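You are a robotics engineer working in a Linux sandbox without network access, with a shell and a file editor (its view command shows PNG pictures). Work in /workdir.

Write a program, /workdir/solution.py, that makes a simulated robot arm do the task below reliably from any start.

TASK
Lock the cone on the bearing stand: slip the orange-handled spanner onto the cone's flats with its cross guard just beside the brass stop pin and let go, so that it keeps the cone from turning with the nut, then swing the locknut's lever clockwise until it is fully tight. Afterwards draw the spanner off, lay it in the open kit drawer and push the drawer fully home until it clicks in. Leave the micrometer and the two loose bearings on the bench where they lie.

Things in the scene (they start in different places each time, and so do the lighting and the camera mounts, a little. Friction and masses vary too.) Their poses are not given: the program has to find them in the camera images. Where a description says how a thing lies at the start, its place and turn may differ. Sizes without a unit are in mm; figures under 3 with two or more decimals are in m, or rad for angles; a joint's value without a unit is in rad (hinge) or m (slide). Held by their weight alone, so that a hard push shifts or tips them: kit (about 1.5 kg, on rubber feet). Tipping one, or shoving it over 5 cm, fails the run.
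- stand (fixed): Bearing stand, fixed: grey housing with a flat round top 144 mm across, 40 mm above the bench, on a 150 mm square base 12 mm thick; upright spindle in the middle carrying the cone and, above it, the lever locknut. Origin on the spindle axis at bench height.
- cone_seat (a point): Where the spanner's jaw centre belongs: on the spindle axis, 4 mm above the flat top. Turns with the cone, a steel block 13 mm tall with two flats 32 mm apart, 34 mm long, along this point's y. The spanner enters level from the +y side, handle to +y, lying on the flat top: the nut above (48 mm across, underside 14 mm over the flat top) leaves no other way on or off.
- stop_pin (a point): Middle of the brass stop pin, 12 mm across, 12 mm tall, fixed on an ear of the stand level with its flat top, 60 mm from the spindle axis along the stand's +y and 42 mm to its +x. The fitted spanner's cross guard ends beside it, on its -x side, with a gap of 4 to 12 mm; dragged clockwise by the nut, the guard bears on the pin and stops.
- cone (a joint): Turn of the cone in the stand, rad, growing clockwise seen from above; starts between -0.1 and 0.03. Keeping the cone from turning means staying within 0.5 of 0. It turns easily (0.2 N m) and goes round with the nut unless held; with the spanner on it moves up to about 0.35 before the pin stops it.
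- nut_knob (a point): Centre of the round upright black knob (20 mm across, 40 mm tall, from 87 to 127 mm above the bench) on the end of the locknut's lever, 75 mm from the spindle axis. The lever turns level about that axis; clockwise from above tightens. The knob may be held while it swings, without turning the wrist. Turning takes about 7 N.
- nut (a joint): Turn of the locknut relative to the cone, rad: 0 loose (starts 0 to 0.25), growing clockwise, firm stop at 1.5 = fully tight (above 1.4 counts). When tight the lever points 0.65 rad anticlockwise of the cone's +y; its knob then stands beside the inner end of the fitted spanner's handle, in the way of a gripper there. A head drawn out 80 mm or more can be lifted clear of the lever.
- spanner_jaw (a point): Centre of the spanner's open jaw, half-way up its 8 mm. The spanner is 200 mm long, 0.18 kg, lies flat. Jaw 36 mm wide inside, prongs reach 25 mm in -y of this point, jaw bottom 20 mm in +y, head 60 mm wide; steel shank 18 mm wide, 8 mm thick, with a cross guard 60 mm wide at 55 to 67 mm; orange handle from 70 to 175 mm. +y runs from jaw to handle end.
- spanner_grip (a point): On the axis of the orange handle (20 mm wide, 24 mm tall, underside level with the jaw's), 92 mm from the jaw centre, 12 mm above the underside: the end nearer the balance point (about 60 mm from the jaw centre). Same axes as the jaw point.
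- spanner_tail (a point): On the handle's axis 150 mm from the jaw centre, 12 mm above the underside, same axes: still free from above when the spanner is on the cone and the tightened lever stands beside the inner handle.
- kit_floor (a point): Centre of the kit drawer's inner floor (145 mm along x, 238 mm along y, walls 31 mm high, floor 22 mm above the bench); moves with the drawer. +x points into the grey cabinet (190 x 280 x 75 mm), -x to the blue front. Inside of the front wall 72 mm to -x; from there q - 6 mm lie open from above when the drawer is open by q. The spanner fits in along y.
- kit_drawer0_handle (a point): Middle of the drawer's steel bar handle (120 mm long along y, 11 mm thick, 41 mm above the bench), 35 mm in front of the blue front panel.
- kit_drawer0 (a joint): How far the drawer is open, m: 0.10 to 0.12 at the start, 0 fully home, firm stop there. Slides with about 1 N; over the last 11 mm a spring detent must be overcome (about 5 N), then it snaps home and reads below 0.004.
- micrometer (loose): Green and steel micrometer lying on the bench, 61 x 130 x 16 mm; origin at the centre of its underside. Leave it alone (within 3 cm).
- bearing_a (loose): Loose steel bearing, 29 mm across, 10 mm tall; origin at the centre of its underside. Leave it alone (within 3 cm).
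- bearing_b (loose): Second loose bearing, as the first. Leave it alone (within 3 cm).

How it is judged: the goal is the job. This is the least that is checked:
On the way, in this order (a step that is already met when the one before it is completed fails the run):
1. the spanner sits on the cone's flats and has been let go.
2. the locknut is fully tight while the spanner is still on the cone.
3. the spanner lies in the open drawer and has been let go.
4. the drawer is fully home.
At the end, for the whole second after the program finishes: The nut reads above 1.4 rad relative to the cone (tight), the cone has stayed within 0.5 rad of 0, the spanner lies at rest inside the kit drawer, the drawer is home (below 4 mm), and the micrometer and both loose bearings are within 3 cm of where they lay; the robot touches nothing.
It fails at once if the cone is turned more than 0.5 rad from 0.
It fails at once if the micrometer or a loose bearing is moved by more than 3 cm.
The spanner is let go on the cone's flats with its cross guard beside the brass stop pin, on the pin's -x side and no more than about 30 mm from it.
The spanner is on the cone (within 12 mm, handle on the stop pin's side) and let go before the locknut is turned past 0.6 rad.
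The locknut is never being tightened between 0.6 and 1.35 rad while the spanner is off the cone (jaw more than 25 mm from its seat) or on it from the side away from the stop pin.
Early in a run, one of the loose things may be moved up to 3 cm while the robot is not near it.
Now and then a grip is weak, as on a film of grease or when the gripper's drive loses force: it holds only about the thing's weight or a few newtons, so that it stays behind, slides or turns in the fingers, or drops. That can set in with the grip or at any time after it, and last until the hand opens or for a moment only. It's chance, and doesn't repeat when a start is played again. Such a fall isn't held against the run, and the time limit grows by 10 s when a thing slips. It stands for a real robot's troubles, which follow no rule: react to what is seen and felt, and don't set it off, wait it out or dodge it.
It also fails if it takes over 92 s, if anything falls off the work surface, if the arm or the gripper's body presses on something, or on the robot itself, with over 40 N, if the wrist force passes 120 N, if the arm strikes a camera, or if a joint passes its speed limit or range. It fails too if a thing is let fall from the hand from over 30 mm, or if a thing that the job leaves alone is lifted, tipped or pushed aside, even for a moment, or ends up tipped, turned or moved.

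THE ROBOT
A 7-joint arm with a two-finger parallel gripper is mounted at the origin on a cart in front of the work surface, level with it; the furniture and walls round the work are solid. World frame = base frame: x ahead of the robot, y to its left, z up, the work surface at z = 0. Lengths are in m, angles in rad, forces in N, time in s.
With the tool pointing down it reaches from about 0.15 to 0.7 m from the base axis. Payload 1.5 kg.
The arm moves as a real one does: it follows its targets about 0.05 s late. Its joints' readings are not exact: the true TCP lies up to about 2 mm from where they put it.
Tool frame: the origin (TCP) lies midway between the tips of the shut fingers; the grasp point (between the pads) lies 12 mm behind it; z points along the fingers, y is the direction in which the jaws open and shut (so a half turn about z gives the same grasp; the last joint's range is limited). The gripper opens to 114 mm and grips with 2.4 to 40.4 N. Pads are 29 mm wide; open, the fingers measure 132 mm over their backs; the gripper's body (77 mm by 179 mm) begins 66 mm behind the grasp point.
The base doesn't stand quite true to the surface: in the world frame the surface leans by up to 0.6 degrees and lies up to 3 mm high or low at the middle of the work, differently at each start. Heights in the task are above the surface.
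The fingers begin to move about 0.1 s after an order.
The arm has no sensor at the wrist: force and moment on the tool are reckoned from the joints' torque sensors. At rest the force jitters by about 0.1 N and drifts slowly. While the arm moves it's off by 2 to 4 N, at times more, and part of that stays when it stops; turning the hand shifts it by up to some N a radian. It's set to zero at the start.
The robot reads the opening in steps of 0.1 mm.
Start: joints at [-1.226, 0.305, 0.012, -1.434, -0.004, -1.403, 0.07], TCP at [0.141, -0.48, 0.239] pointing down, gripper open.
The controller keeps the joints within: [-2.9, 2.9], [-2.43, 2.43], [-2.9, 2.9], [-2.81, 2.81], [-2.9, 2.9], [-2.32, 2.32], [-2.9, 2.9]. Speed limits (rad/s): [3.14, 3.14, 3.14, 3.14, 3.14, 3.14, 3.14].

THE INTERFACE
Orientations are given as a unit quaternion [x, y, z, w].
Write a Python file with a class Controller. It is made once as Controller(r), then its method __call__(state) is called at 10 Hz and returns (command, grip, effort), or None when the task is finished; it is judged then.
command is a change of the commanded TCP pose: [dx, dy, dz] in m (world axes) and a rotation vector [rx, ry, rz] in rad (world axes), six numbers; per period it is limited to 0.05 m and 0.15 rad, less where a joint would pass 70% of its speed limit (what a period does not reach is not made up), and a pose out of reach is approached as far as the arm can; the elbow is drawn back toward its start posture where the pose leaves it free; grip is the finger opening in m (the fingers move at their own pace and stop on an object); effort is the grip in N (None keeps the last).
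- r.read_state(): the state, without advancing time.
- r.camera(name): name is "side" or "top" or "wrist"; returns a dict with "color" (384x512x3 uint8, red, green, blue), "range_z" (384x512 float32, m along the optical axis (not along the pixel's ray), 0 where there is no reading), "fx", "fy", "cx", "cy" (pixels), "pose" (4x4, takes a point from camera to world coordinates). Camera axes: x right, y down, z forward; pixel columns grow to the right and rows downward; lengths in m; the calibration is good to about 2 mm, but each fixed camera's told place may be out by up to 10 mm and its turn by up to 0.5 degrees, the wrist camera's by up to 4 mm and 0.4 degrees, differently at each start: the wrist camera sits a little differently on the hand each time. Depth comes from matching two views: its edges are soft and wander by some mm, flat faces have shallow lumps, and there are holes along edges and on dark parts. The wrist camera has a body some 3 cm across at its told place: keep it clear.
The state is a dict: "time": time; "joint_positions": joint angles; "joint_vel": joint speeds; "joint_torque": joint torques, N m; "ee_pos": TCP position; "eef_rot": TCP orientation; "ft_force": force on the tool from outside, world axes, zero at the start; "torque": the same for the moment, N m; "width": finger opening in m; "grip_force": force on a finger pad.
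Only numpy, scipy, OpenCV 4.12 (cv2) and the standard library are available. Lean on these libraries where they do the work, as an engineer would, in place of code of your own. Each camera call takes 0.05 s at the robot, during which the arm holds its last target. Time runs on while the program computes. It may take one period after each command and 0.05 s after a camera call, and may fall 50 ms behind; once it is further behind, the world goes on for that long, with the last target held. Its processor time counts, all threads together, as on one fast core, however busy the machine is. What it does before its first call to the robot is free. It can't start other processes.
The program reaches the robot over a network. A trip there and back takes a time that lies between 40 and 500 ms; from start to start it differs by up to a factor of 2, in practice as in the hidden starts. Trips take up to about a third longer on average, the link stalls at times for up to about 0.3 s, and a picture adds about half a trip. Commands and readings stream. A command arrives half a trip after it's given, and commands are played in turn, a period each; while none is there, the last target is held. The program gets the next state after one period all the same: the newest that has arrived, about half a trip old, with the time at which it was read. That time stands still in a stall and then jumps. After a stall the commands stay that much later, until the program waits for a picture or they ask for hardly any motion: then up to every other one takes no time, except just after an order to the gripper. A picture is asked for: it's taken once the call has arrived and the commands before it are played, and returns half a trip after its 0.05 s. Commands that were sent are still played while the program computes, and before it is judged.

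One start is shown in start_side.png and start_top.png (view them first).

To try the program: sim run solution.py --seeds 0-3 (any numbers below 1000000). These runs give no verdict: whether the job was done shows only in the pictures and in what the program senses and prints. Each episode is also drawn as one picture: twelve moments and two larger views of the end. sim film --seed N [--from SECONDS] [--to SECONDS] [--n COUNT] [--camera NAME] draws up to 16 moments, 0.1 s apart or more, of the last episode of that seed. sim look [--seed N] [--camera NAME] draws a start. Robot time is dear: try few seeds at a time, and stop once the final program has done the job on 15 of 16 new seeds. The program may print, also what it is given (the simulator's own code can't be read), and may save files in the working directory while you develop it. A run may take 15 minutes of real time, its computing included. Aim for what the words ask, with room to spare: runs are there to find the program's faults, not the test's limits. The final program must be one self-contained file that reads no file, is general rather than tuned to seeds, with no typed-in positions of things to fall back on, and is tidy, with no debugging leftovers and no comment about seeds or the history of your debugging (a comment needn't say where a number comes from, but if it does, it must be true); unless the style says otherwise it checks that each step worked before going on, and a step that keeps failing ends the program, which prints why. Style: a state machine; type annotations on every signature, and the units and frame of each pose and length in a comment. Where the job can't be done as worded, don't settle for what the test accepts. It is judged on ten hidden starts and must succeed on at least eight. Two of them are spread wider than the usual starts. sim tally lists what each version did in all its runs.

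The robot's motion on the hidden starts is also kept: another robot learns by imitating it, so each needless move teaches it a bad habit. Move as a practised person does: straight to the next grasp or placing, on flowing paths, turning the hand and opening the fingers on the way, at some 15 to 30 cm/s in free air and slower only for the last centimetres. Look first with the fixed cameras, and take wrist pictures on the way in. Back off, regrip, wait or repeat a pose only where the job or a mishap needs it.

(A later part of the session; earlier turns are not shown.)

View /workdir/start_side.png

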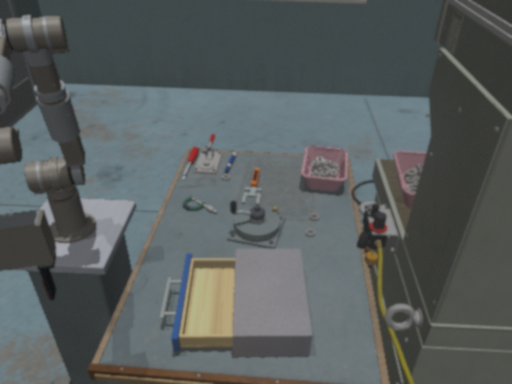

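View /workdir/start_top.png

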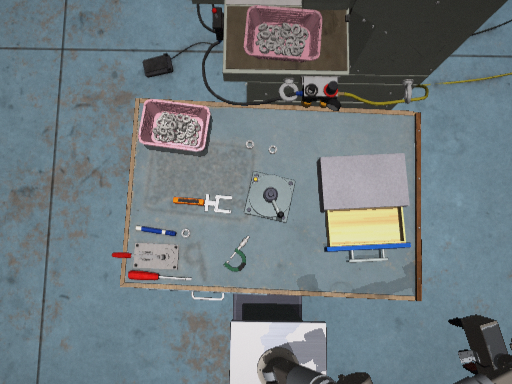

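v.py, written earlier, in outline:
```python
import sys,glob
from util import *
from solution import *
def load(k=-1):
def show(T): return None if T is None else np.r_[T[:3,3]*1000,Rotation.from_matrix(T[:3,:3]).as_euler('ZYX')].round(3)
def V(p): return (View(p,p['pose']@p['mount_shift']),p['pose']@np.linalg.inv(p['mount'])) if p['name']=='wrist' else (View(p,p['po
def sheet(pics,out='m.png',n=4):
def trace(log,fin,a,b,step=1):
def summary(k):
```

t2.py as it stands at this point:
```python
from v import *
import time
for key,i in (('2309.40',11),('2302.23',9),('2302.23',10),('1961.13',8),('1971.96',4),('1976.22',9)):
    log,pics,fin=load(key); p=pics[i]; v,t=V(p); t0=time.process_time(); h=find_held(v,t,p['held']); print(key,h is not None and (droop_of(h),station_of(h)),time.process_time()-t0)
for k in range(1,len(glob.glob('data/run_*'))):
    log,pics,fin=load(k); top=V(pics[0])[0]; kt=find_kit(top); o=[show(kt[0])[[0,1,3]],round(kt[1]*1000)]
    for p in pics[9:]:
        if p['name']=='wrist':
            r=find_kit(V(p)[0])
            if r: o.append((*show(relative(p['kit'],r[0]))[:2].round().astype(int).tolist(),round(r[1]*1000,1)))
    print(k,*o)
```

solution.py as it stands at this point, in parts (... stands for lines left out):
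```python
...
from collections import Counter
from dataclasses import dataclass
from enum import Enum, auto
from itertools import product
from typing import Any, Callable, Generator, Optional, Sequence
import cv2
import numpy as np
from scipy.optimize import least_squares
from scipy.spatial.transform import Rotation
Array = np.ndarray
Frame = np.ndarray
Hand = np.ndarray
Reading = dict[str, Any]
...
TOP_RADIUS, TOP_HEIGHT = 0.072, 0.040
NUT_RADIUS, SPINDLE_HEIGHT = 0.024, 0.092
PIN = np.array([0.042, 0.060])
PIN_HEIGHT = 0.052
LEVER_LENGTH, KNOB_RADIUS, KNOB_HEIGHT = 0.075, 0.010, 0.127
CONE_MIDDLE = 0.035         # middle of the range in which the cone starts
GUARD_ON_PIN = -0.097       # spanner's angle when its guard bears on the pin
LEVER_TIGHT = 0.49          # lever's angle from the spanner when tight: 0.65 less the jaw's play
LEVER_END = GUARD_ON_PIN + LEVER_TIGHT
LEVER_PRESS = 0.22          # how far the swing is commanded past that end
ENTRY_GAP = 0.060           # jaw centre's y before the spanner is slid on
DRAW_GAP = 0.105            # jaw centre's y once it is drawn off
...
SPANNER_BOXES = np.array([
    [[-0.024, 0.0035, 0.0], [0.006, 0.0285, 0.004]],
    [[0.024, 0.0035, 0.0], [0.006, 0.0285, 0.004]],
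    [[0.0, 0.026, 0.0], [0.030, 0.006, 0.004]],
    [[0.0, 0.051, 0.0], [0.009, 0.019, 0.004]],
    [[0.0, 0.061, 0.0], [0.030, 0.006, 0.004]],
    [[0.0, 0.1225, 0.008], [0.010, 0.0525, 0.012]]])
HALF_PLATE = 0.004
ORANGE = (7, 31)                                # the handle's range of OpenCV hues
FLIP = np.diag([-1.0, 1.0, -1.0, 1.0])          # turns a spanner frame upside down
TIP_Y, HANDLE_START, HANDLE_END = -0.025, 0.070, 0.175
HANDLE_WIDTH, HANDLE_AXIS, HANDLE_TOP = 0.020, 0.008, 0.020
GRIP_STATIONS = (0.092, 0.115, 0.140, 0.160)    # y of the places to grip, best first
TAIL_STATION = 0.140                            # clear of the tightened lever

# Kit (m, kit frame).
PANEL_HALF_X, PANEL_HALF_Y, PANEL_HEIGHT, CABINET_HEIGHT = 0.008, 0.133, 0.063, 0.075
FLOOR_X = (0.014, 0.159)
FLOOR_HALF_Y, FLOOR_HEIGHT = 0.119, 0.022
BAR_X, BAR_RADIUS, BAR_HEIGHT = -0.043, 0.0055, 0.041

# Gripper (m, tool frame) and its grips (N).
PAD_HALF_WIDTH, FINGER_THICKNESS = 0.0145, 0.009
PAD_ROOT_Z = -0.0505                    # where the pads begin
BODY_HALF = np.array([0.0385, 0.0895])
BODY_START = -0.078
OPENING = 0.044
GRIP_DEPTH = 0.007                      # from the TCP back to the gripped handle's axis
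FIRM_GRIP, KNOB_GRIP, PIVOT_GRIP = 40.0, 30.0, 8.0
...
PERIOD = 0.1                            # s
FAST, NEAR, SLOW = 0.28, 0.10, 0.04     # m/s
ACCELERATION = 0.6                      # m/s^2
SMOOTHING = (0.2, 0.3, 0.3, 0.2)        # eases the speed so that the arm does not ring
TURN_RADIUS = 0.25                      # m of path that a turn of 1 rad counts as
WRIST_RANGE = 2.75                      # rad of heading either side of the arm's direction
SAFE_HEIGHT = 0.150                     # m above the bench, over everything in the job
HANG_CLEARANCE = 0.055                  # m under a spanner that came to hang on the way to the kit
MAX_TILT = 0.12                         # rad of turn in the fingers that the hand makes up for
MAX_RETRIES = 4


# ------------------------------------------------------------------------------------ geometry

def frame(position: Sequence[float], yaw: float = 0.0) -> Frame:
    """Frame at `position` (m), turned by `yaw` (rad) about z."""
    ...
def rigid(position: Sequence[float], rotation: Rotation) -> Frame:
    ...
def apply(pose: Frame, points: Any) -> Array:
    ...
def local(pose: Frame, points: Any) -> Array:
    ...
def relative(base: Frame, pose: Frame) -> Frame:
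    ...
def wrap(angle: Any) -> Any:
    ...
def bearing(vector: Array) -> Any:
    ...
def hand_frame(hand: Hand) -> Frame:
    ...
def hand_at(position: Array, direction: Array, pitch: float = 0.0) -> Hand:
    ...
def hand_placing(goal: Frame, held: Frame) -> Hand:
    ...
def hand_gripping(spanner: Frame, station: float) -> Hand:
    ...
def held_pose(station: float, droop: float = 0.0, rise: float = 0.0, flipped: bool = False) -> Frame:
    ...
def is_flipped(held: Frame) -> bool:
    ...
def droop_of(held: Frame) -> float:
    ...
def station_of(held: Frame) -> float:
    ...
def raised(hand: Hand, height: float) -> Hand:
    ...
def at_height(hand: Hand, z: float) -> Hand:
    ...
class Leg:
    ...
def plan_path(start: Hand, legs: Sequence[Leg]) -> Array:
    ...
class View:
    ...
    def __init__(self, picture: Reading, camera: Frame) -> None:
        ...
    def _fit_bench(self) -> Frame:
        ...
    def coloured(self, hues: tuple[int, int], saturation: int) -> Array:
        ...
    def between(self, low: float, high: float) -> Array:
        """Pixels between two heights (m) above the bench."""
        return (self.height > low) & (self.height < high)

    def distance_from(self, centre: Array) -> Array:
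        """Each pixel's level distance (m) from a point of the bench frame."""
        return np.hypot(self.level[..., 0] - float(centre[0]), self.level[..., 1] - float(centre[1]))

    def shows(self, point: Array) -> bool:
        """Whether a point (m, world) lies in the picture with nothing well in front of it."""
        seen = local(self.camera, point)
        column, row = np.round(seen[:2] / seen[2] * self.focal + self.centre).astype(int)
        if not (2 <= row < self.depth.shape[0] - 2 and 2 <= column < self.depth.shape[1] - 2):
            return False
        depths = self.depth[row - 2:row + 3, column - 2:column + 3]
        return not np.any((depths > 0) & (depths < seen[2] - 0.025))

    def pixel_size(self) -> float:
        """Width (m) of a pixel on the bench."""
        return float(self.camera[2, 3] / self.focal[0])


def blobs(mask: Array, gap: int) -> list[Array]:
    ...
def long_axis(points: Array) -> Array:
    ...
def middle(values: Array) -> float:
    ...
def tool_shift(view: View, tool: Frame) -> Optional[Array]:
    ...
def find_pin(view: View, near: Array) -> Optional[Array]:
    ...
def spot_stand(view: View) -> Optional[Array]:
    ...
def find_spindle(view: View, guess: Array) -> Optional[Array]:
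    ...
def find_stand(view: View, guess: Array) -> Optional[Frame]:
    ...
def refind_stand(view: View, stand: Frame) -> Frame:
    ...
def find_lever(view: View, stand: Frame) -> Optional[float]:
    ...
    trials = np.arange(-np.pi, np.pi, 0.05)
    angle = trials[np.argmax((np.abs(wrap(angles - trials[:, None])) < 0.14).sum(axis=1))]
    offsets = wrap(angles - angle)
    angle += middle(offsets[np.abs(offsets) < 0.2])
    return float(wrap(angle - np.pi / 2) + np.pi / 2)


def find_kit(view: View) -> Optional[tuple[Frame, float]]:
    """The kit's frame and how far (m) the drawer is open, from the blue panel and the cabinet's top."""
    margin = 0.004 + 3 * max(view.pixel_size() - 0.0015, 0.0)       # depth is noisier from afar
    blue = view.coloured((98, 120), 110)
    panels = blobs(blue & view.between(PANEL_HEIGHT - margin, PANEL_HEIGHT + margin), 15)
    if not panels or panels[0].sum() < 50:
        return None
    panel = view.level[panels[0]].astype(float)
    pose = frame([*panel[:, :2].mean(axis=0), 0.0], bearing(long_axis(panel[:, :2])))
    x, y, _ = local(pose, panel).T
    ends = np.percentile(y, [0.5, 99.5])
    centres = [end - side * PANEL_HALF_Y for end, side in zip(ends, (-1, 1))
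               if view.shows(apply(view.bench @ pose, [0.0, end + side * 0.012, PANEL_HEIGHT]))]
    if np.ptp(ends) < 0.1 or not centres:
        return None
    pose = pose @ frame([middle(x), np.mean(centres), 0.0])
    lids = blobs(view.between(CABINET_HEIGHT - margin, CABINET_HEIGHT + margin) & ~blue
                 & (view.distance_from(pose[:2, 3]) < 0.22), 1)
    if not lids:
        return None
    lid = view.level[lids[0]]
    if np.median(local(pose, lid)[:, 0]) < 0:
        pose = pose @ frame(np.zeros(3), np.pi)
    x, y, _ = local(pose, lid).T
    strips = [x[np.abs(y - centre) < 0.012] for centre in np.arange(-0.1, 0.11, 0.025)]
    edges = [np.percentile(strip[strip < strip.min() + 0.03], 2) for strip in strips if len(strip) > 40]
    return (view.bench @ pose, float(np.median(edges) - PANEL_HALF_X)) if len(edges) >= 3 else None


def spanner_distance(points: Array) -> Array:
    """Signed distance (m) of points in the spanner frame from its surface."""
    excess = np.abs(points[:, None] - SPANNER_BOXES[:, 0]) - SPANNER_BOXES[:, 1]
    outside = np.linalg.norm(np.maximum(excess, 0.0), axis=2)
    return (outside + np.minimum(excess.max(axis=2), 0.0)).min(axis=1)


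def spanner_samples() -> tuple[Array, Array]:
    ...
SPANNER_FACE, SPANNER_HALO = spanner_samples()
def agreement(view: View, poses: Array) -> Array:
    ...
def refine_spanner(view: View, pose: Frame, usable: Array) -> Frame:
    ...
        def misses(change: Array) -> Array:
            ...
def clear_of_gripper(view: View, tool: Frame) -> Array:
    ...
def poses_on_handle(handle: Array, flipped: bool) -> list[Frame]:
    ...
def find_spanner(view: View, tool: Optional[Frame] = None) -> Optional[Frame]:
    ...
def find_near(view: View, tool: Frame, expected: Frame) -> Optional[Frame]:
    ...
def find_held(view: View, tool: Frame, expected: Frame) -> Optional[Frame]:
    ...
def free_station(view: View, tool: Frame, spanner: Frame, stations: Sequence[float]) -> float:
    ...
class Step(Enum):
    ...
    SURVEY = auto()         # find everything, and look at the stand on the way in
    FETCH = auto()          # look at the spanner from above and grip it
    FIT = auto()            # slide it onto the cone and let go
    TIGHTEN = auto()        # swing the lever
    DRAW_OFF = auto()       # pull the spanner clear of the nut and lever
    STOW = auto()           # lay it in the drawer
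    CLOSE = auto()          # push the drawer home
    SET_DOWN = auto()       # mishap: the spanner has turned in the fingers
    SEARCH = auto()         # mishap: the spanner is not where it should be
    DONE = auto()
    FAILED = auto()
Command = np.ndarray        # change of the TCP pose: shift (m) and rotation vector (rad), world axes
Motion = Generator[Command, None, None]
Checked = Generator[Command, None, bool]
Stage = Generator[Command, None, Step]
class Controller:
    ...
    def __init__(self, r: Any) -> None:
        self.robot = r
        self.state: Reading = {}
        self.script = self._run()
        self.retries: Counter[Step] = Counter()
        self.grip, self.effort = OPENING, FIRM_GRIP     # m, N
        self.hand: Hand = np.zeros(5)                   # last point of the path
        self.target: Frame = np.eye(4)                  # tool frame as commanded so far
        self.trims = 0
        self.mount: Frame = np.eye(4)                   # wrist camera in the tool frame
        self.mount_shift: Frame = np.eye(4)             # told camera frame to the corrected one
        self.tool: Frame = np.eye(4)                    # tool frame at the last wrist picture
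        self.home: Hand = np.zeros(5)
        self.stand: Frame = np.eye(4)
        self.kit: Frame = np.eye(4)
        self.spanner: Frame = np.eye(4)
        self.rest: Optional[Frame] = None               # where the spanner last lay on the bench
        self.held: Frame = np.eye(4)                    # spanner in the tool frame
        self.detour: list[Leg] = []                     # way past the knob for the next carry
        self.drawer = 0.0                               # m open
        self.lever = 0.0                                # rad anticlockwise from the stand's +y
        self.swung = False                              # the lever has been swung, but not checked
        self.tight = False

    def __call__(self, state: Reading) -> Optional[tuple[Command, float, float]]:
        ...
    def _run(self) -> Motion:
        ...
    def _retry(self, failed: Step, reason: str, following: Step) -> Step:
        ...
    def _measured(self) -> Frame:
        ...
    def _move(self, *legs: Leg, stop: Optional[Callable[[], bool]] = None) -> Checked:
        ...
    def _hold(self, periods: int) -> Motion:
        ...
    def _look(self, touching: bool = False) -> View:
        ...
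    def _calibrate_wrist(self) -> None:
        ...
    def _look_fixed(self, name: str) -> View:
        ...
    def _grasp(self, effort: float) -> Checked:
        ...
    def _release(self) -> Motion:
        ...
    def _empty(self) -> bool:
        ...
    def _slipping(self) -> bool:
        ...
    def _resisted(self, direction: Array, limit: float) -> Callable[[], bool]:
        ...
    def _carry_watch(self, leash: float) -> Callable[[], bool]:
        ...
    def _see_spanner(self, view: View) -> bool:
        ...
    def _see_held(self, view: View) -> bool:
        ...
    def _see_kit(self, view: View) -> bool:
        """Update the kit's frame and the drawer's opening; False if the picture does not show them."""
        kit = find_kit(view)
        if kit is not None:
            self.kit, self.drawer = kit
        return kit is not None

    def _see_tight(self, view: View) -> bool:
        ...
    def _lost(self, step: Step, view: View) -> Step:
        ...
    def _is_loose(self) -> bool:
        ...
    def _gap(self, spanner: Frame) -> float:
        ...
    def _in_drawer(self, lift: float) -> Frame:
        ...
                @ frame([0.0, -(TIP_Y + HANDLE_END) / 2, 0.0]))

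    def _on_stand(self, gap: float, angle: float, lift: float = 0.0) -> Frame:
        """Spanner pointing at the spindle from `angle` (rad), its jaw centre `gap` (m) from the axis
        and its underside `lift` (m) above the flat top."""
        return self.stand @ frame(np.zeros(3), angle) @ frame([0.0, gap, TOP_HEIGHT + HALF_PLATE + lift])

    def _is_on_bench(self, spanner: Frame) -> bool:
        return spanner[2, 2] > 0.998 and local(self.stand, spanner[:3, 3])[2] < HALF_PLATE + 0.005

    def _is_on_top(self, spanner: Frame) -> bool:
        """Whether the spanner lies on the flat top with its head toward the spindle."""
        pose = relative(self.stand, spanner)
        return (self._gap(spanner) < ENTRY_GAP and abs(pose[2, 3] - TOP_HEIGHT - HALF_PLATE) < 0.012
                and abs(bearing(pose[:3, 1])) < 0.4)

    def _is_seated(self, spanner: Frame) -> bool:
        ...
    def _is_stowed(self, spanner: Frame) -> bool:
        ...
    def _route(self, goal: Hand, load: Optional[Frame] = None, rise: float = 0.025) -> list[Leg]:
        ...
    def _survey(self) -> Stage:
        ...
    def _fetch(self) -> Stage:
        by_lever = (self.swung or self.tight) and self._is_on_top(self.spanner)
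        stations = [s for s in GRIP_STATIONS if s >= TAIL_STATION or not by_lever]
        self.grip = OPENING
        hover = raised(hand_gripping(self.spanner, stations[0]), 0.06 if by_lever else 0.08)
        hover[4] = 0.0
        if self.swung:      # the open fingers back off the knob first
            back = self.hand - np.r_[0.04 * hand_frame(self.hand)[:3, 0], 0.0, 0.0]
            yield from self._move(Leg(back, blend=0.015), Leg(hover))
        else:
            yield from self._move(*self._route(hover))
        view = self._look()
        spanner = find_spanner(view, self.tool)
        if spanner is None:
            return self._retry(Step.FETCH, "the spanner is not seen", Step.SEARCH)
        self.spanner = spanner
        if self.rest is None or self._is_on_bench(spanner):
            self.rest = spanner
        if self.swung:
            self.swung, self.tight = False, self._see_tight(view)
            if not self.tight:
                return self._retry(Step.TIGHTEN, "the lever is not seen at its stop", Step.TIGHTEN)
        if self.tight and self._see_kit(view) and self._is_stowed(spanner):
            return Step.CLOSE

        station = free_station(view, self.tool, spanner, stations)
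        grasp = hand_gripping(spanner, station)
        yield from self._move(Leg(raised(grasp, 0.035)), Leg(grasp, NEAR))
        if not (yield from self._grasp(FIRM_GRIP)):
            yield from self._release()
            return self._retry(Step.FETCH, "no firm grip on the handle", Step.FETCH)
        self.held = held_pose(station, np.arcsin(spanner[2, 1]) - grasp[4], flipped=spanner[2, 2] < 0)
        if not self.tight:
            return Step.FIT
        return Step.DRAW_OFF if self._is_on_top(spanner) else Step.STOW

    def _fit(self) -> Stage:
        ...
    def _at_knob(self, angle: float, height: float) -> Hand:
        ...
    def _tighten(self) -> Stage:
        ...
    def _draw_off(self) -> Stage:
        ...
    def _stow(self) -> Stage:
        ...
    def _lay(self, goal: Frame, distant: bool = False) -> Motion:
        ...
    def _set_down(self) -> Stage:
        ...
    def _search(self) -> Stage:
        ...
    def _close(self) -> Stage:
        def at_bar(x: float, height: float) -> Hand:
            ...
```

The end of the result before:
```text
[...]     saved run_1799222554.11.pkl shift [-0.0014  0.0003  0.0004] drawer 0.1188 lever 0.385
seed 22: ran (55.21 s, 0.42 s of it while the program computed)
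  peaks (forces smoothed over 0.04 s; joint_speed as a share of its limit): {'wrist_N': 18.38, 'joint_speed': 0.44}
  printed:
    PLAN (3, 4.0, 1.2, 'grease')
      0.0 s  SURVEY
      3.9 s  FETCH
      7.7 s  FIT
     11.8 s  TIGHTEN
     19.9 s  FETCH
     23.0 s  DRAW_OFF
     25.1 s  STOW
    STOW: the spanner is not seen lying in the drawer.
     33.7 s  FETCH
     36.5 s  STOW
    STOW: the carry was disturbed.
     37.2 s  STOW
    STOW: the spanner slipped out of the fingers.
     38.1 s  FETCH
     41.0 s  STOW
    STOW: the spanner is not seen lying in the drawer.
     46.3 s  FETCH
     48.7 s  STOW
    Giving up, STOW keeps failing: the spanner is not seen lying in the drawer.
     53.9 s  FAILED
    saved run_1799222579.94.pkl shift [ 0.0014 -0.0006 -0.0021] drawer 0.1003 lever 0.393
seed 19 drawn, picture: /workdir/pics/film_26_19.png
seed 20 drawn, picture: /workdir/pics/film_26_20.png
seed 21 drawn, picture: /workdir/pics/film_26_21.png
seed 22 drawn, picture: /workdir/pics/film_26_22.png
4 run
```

```bash
cd /workdir; python -c "
from v import *
a=[]
for k,i,j in (('2573.96',9,16),('2575.79',9,18),('2554.11',9,11),('2579.94',9,19)):
    log,pics,fin=load(k); a+=pics[i:j]; print(k)
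    for p in pics[i:j]:
        if p['name']!='wrist': continue
        v,t=V(p); s=find_spanner(v,t); h=find_held(v,t,p['held']) if p['st']['width']<0.03 and p['st']['width']>0.014 else None; r=find_kit(v)
        print('  %.1f w %.0f'%(p['st']['time'],p['st']['width']*1000),'hand',(local(fin['kit'],t[:3,3])*1000).round(),'sp',s is not None and show(relative(fin['kit'],s)),'held',h is not None and (round(droop_of(h),2),round(station_of(h),3)),r and (show(relative(fin['kit'],r[0]))[:2],round(r[1],3)))
sheet(a,n=5)
log,pics,fin=load('2573.96'); fin['stand']=fin['kit']; trace(log,fin,30.5,33.3)
"
```

View /workdir/m.png

```text
2573.96
  28.3 w 1 hand [ 69.  62. 224.] sp [ 28.011 -50.902  30.678  -3.079  -0.      2.971] held False (array([-32.295,   6.977]), 0.114)
  29.8 w 44 hand [ 23.  43. 112.] sp [ 28.603 -50.349  30.686  -3.101  -0.003   2.972] held False None
  32.2 w 20 hand [23. 43. 32.] sp [ 26.803 -50.492  31.102  -3.091  -0.01    2.972] held (-0.0, 0.092) None
  33.3 w 0 hand [26. 43. 97.] sp False held False None
  34.5 w 44 hand [ 23.  44. 111.] sp [ 27.346 -51.272  30.704  -3.111  -0.004   2.972] held False None
  37.0 w 20 hand [23. 42. 31.] sp [ 29.374 -98.422  18.215   0.05   -0.      0.05 ] held (-0.0, 0.092) None
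  38.0 w 0 hand [26. 41. 74.] sp False held False None
2575.79
  27.7 w 20 hand [ 62.  68. 227.] sp False held (1.78, 0.159) None
  29.2 w 1 hand [ 63.  85. 246.] sp False held False (array([ 1.634, -0.748]), 0.101)
  29.9 w 44 hand [ 63.  85. 245.] sp [ 79.438 226.432  12.876  -3.001   0.006   0.418] held False None
  34.0 w 44 hand [ 90. 142. 132.] sp [ 78.692 224.474  12.188  -3.007  -0.003   0.427] held False None
  39.2 w 20 hand [ 66. -82. 248.] sp False held (0.04, 0.159) (array([-0.321,  0.588]), 0.101)
  42.4 w 44 hand [ 59. -83. 101.] sp [62.856 75.866 26.003  3.115 -0.001  0.001] held False None
  43.7 w 44 hand [ 61. -16. 107.] sp [62.923 76.036 26.143  3.114  0.002  0.001] held False None
  47.2 w 20 hand [ 61. -16. 179.] sp False held (0.0, 0.092) (array([-0.065, -0.233]), 0.105)
  50.3 w 44 hand [ 63. -18. 102.] sp [63.437 74.49  26.097  3.132 -0.001  0.002] held False None
2554.11
  28.5 w 20 hand [ 69.  65. 224.] sp False held (1.35, 0.153) None
  30.0 w 20 hand [ 70.  78. 240.] sp False held (1.48, 0.155) None
2579.94
  28.2 w 20 hand [ 60.  68. 223.] sp False held (1.35, 0.15) (array([-4.104,  1.067]), 0.104)
  33.7 w 44 hand [ 58.  77. 103.] sp [ 63.232 -77.905  26.847   0.012   0.001  -0.   ] held False None
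  34.9 w 44 hand [ 58.  16. 107.] sp [ 63.027 -77.674  26.582   0.008   0.      0.001] held False None
  37.2 w 20 hand [61. 15. 28.] sp [ 63.401 -77.19   26.9     0.021   0.001   0.001] held (0.0, 0.092) None
  38.1 w 0 hand [64. 14. 72.] sp False held False None
  39.2 w 44 hand [ 60.  14. 107.] sp [ 62.731 -77.454  26.658   0.017   0.001   0.001] held False None
  43.0 w 20 hand [ 59.  18. 178.] sp False held (0.0, 0.092) (array([ 0.056, -0.623]), 0.1)
  46.3 w 44 hand [ 60.  16. 103.] sp [ 61.17  -76.125  26.625   0.005   0.      0.001] held False None
  47.1 w 44 hand [ 61.  16. 108.] sp [ 61.716 -76.018  26.568   0.013   0.001   0.002] held False None
  50.7 w 20 hand [ 61.  16. 178.] sp False held (0.0, 0.092) (array([0., 0.]), 0.1)
30.56 [24.9 42.9 49. ] [24.3 41.7 75.2] F [-0.3  1.1 -1.6] w 44.0/44 g 0.0 
30.66 [24.8 42.8 40. ] [23.2 39.3 62.5] F [ 0.8  1.9 -0.1] w 44.0/44 g 0.0 
30.77 [24.8 42.8 34.6] [24.9 36.4 50.6] F [ 1.2 -1.  -1.3] w 44.0/44 g 0.0 
30.86 [24.8 42.8 32. ] [26.6 42.1 41.9] F [ 2.1  1.4 -1. ] w 44.0/44 g 0.0 
30.97 [24.8 42.8 31.4] [26.6 43.9 35.1] F [ 0.1 -1.3 -1.9] w 44.0/44 g 0.0 
31.06 [24.8 42.8 31.4] [25.7 42.9 32.3] F [ 1.5  1.7 -0.6] w 44.0/0 g 0.0 
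31.16 [24.8 42.8 31.4] [25.4 42.7 31.4] F [ 0.9  2.1 -1.5] w 44.0/0 g 0.0 
31.26 [24.8 42.8 31.4] [25.4 43.  31.2] F [ 1.   1.4 -1.1] w 43.1/0 g 0.0 
31.36 [24.8 42.8 31.4] [25.6 43.9 31.2] F [ 1.1  1.4 -1.6] w 34.5/0 g 0.0 
31.46 [24.8 42.8 31.4] [25.4 43.7 31.1] F [ 1.3  1.4 -2.1] w 23.5/0 g 0.0 
31.56 [24.8 42.8 32. ] [25.  43.7 31.1] F [ 0.7  1.4 -0.7] w 19.8/0 g 40.0 
31.67 [24.8 42.8 34.6] [25.  43.7 31.1] F [ 0.7  2.2 -0.6] w 19.8/0 g 40.0 
31.76 [24.8 42.8 34.6] [25.  43.6 31. ] F [0.9 2.1 0. ] w 20.0/0 g 10.4 
31.87 [24.8 42.8 34.6] [24.  43.2 31.1] F [ 1.3  1.5 -1.5] w 20.0/0 g 9.7 
31.96 [24.8 42.8 34.6] [23.2 43.2 31.2] F [ 3.9  1.9 -0.6] w 20.0/0 g 9.7 
32.06 [24.4 42.9 34.6] [23.  43.1 31.2] F [ 3.8  3.1 -1.8] w 20.0/0 g 9.7 
32.33 [24.4 42.9 37.2] [23.2 43.  32.8] F [ 0.6  0.7 -2.4] w 20.0/0 g 9.7 
32.42 [24.4 42.9 43.5] [23.6 42.8 34. ] F [-0.6  0.9 -2.2] w 20.0/0 g 9.7 
32.52 [24.5 43.  54.9] [24.2 42.8 36.6] F [-1.4  1.  -1.9] w 20.0/0 g 9.7 
32.63 [24.6 43.2 72.1] [24.3 42.9 42. ] F [-0.8  1.1 -2.6] w 19.9/0 g 9.7 
32.73 [24.8 43.3 94.1] [24.8 42.8 51.5] F [ 0.7  0.7 -2.4] w 14.7/0 g 0.0 
32.83 [24.8 43.3 94.1] [25.1 42.7 67.5] F [-0.5  1.  -1.6] w 1.9/0 g 0.0 
32.92 [24.8 43.3 94.1] [25.3 42.9 86.3] F [-0.3  1.5 -3.4] w 0.4/0 g 0.0 
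33.02 [24.8 43.3 94.1] [27.6 41.8 97.3] F [ 1.6  0.2 -1.6] w 0.4/0 g 0.0 
33.12 [25.3 43.1 95.4] [27.2 42.2 97.2] F [ 1.6 -0.2 -1. ] w 0.4/44 g 0.0
```

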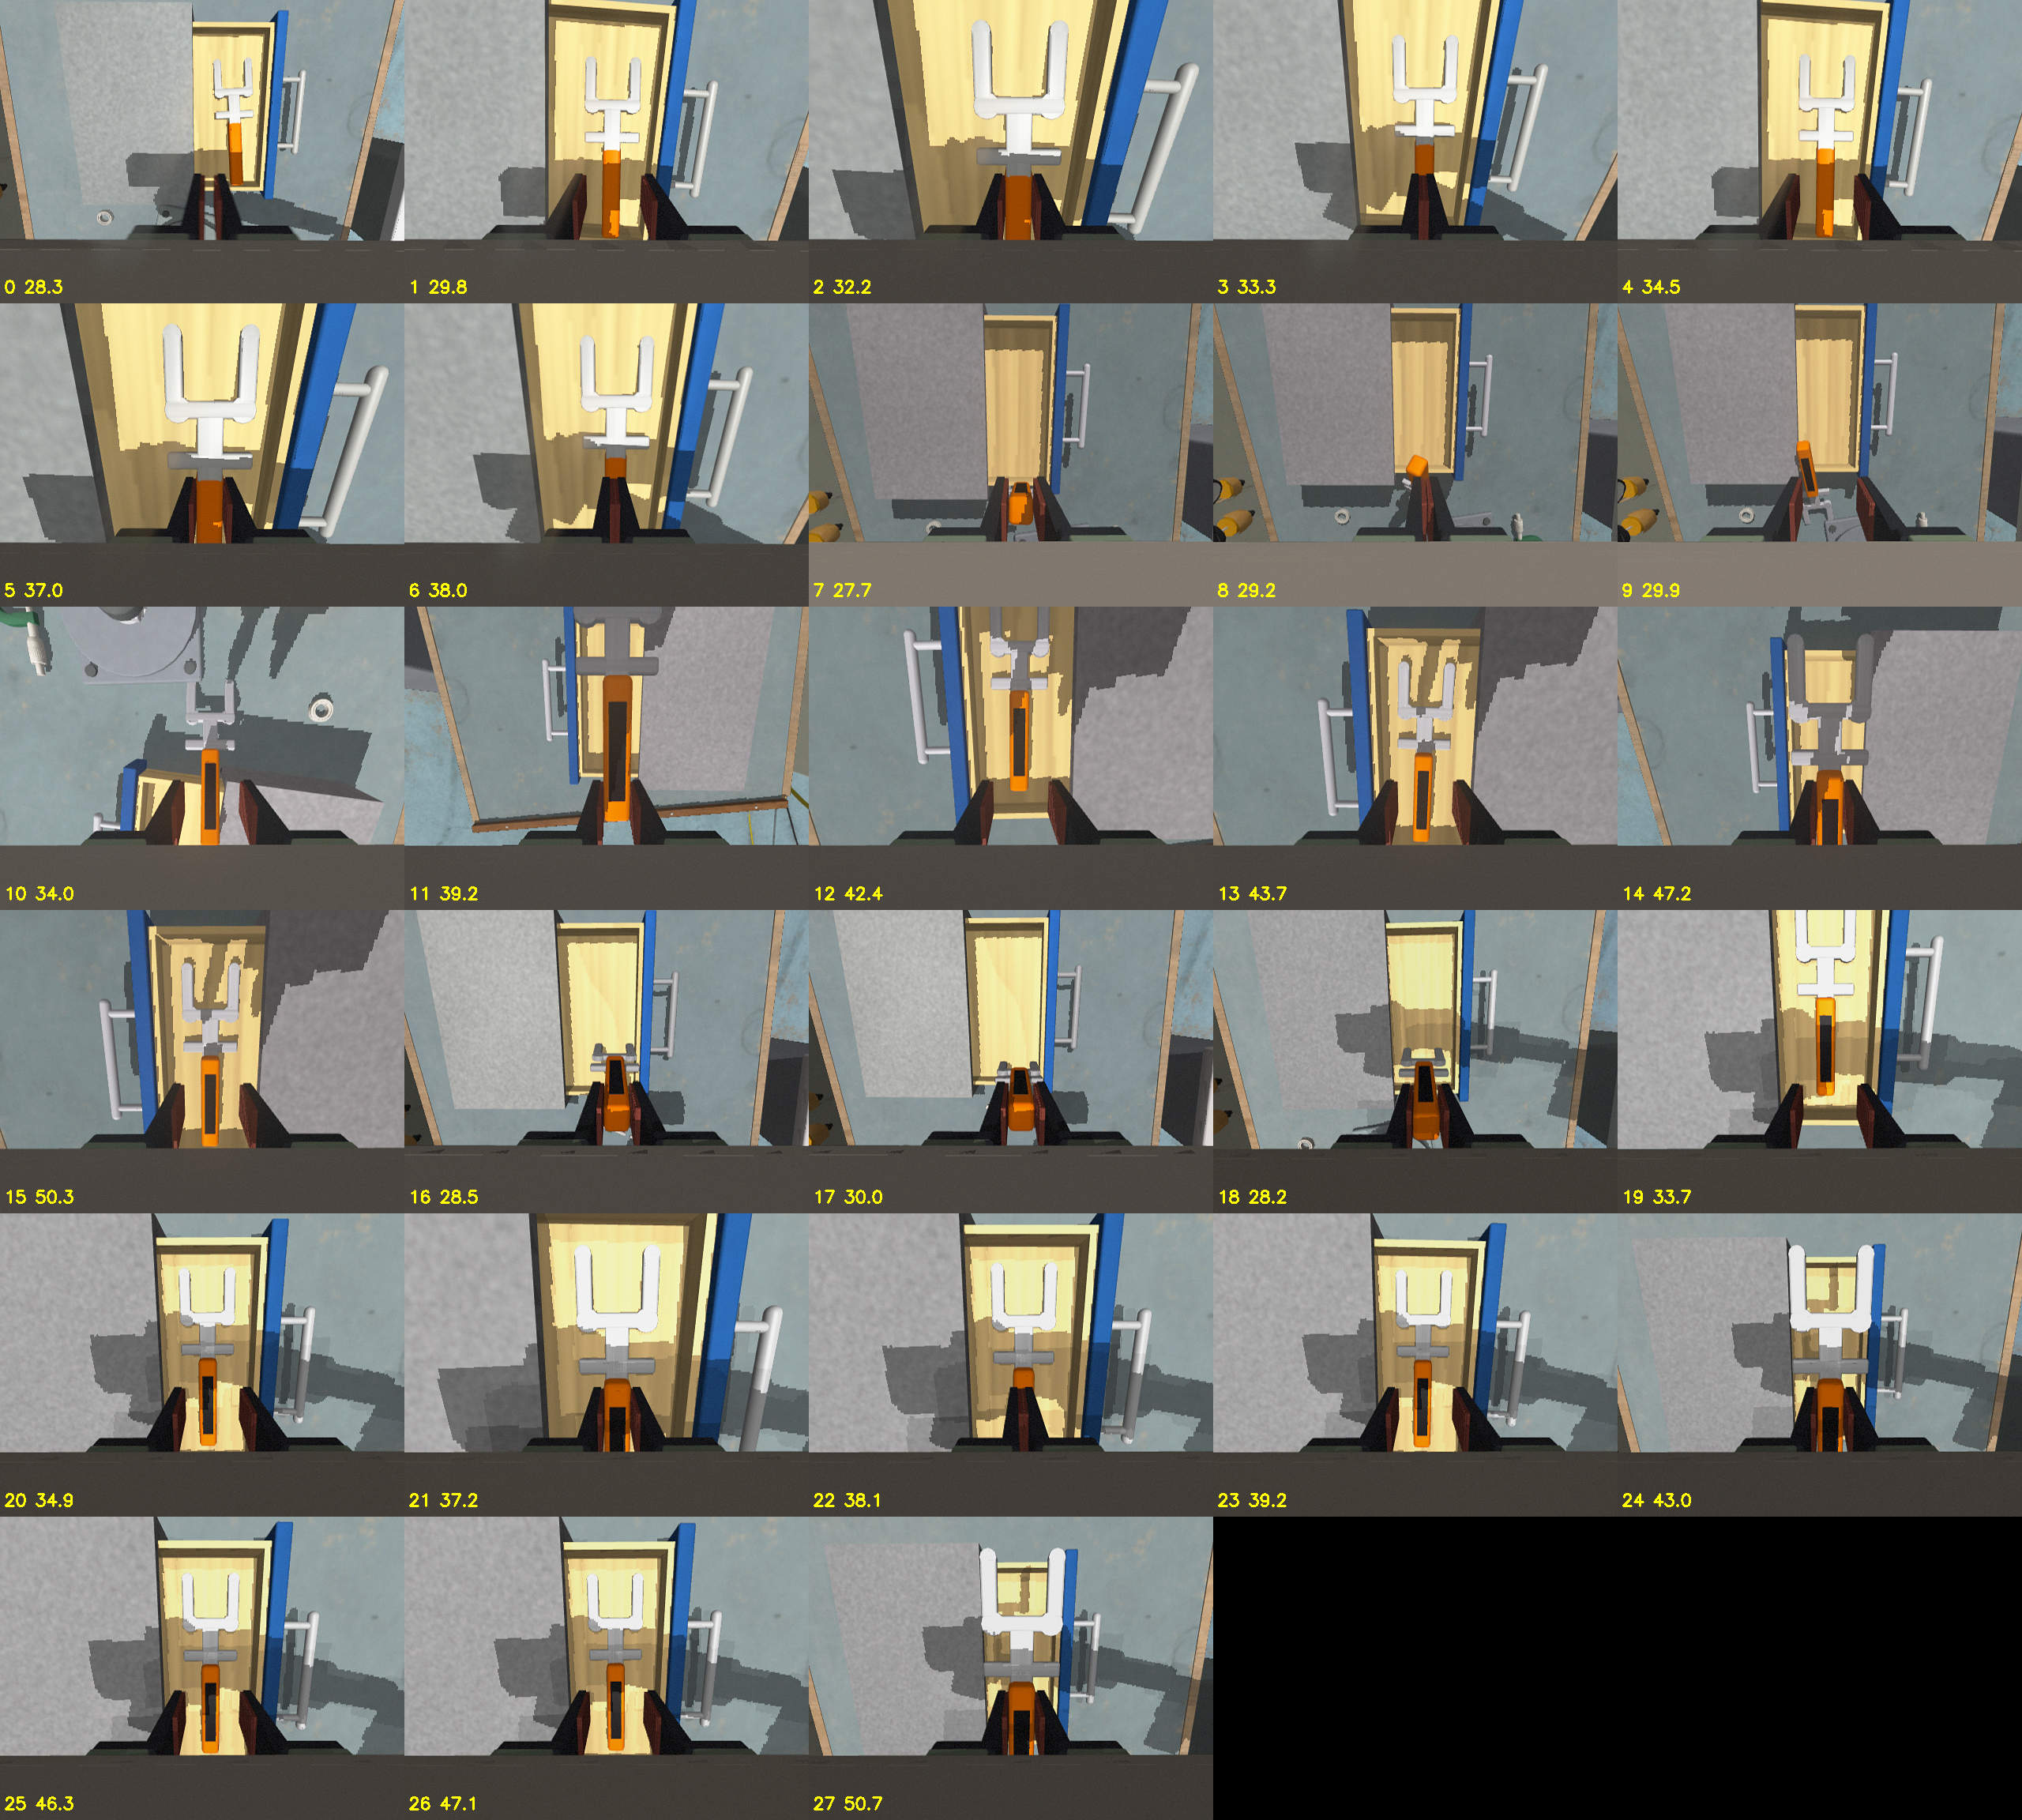

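```bash
cd /workdir; python - <<'E'
s=open('solution.py').read()
def rep(a,b):
    global s
    assert s.count(a)==1,a
    s=s.replace(a,b)
def between(a,b,new):
    global s
    i=s.index(a); j=s.index(b,i); s=s[:i]+new+s[j:]
between("    def shows(","    def pixel_size(","")
rep("PANEL_HALF_X, PANEL_HALF_Y, PANEL_HEIGHT, CABINET_HEIGHT = 0.008, 0.133, 0.063, 0.075","PANEL_HALF_X, PANEL_HEIGHT, CABINET_HEIGHT = 0.008, 0.063, 0.075")
rep("BAR_X, BAR_RADIUS, BAR_HEIGHT = -0.043, 0.0055, 0.041","BAR_X, BAR_LENGTH, BAR_RADIUS, BAR_HEIGHT = -0.043, 0.120, 0.0055, 0.041")
between("def find_kit(","def spanner_distance(",'''def find_kit(view: View, known: Optional[Frame] = None) -> Optional[tuple[Frame, float]]:
    """The kit's frame and how far (m) the drawer is open, from the blue panel and the cabinet's top.
    Wrist pictures cut off the panel's ends; there the middle is the bar handle's, or else is kept
    from the frame as `known` so far."""
    margin = 0.004 + 3 * max(view.pixel_size() - 0.0015, 0.0)       # depth is noisier from afar
    blue = view.coloured((98, 120), 110)
    panels = blobs(blue & view.between(PANEL_HEIGHT - margin, PANEL_HEIGHT + margin), 15)
    if not panels or panels[0].sum() < 50:
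        return None
    panel = view.level[panels[0]].astype(float)
    pose = frame([*panel[:, :2].mean(axis=0), 0.0], bearing(long_axis(panel[:, :2])))
    x, y, _ = local(pose, panel).T
    pose = pose @ frame([middle(x), middle(y), 0.0])
    lids = blobs(view.between(CABINET_HEIGHT - margin, CABINET_HEIGHT + margin) & ~blue
                 & (view.distance_from(pose[:2, 3]) < 0.22), 1)
    if np.ptp(y) < 0.1 or not lids:
        return None
    lid = view.level[lids[0]]
    if np.median(local(pose, lid)[:, 0]) < 0:
        pose = pose @ frame(np.zeros(3), np.pi)
    x, y, _ = local(pose, lid).T
    strips = [x[np.abs(y - centre) < 0.012] for centre in np.arange(-0.1, 0.11, 0.025)]
    edges = [np.percentile(strip[strip < strip.min() + 0.03], 2) for strip in strips if len(strip) > 40]
    if len(edges) < 3:
        return None
    if known is not None:
        x, y, _ = local(pose, view.level[view.between(BAR_HEIGHT - 0.002, BAR_HEIGHT + 0.010)]).T
        bar = y[(np.abs(x - BAR_X) < 0.008) & (np.abs(y) < 0.14)]
        whole = len(bar) > 50 and abs(np.ptp(np.percentile(bar, [1, 99])) - BAR_LENGTH) < 0.010
        pose = pose @ frame([0.0, middle(bar) if whole else local(view.bench @ pose, known[:3, 3])[1], 0.0])
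    return view.bench @ pose, float(np.median(edges) - PANEL_HALF_X)


''')
rep("kit = find_kit(view)","kit = find_kit(view, self.kit)")
rep("MAX_RETRIES = 4","MAX_RETRIES = 5")
rep("""        if self.rest is None or self._is_on_bench(spanner):
""","""        if not self._is_on_top(spanner):
""")
rep("        self.rest: Optional[Frame] = None               # where the spanner last lay on the bench","        self.rest: Frame = np.eye(4)                    # where the spanner last lay, off the stand")
between("    def _is_on_bench(","    def _is_on_top(","")
open('solution.py','w').write(s)
E
sed -i "s/find_kit(v)/find_kit(v,p['kit'])/" v.py; cat > t2.py <<'E'
from v import *
import solution
for k in range(1,len(glob.glob('data/run_*'))):
    log,pics,fin=load(k); top=V(pics[0])[0]; kt=find_kit(top); o=[show(kt[0])[[0,1,3]],round(kt[1]*1000)]
    for p in pics[9:]:
        if p['name']=='wrist':
            v,t=V(p); r=find_kit(v,p['kit']@frame([0,0.03,0]))
            if r: o.append((*show(relative(p['kit'],r[0]))[:2].round().astype(int).tolist(),round(r[1]*1000)))
            elif np.linalg.norm(local(p['kit'],t[:3,3])[:2]-[0.06,0])<0.1: o.append('MISS')
    print(k,*o)
E
python t2.py
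```

```text
1 [ 471.292 -289.516   -0.141] 119 (4, 4, 114) (0, 1, 114) (114, -1, 0)
2 [ 360.051 -256.457    0.064] 109 (-1, -7, 105) (0, 0, 105) (107, 1, 0)
3 [ 425.996 -306.121    0.027] 111 (13, 23, 107) (0, 0, 107) (108, -1, 0)
4 [ 360.092 -305.668    0.016] 118 (1, -3, 114) MISS (115, 0, -1)
5 [ 454.86  -262.625    0.059] 123 (2, -1, 119) (0, 0, 119) (120, -1, 0)
6 [ 426.598 -259.482    0.107] 121 (1, -4, 117) (0, 0, 117) (119, -2, 0)
7 [ 441.679 -273.27     0.118] 122 (1, -1, 116) (0, 0, 116) (117, 0, 0)
8 [ 478.988 -260.948   -0.021] 116 (24, 10, 109) (0, 0, 109) (110, -1, 0)
9 [ 426.433 -303.531    0.056] 120 (-14, 11, 116) (0, 0, 116) (117, 0, -1)
10 [ 484.793 -167.467   -0.096] 123 (0, -7, 115) (0, 0, 115) (116, 0, 0)
11 [ 372.036 -262.653    0.07 ] 124 (4, -1, 119) (0, 0, 119) (121, -1, 0)
12 [ 467.166 -207.688   -0.039] 119 (15, -23, 115) (0, -1, 116) (117, 0, 0)
13 [ 433.658 -246.234   -0.091] 111 (4, -10, 107) (0, 0, 107) (109, -1, 0)
14 [ 369.539 -268.066   -0.07 ] 107 (5, -4, 102) (0, 0, 102) (103, -1, 0)
15 [ 460.152 -299.161    0.053] 107 (-17, 30, 109) (-18, 6, 108) (0, 0, 107) (0, 0, 107) (0, 0, 107) (6, 1, 102) (0, -1, 102) (103, 1, 0)
16 [ 416.743 -269.333    0.119] 121 (18, 15, 115) (0, 0, 115) (116, -1, -1)
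17 [ 406.971 -285.949    0.105] 105 (3, -2, 99) (-16, 0, 115) (117, 0, -1)
18 [ 416.094 -245.279    0.09 ] 123 (15, 30, 118) (15, -6, 118) (16, -5, 117) (16, -4, 117) (1, -1, 117) (0, 0, 117) (118, -1, -1)
19 [ 424.466 -237.059    0.037] 124 MISS (-34, 21, 119) (0, 30, 118) (8, 30, 109) MISS MISS MISS MISS
20 [ 445.155 -247.8     -0.092] 119 (21, 1, 116) (21, 1, 116) (21, 2, 116) (21, 1, 116) (21, 2, 116)
21 [ 472.851 -207.894    0.015] 116 (-32, 7, 114) (-32, 7, 113) MISS (-32, 6, 113) (-32, 7, 113) MISS MISS
22 [ 477.997 -250.385   -0.125] 104 (0, 1, 100) (0, 0, 101) (0, 0, 101) (-2, 0, 101) (1, -1, 100) (0, -1, 100) (0, 0, 102) (0, 1, 100) (0, 0, 100) (0, 0, 103) (0, 0, 100)
23 [ 459.404 -222.523   -0.078] 109 (2, -5, 104) (5, 0, 99) (4, 0, 99) MISS (5, 0, 99) (4, -1, 99) (4, -1, 100) (0, 2, 99) (0, 2, 99) (0, 1, 101) (0, 1, 99)
```

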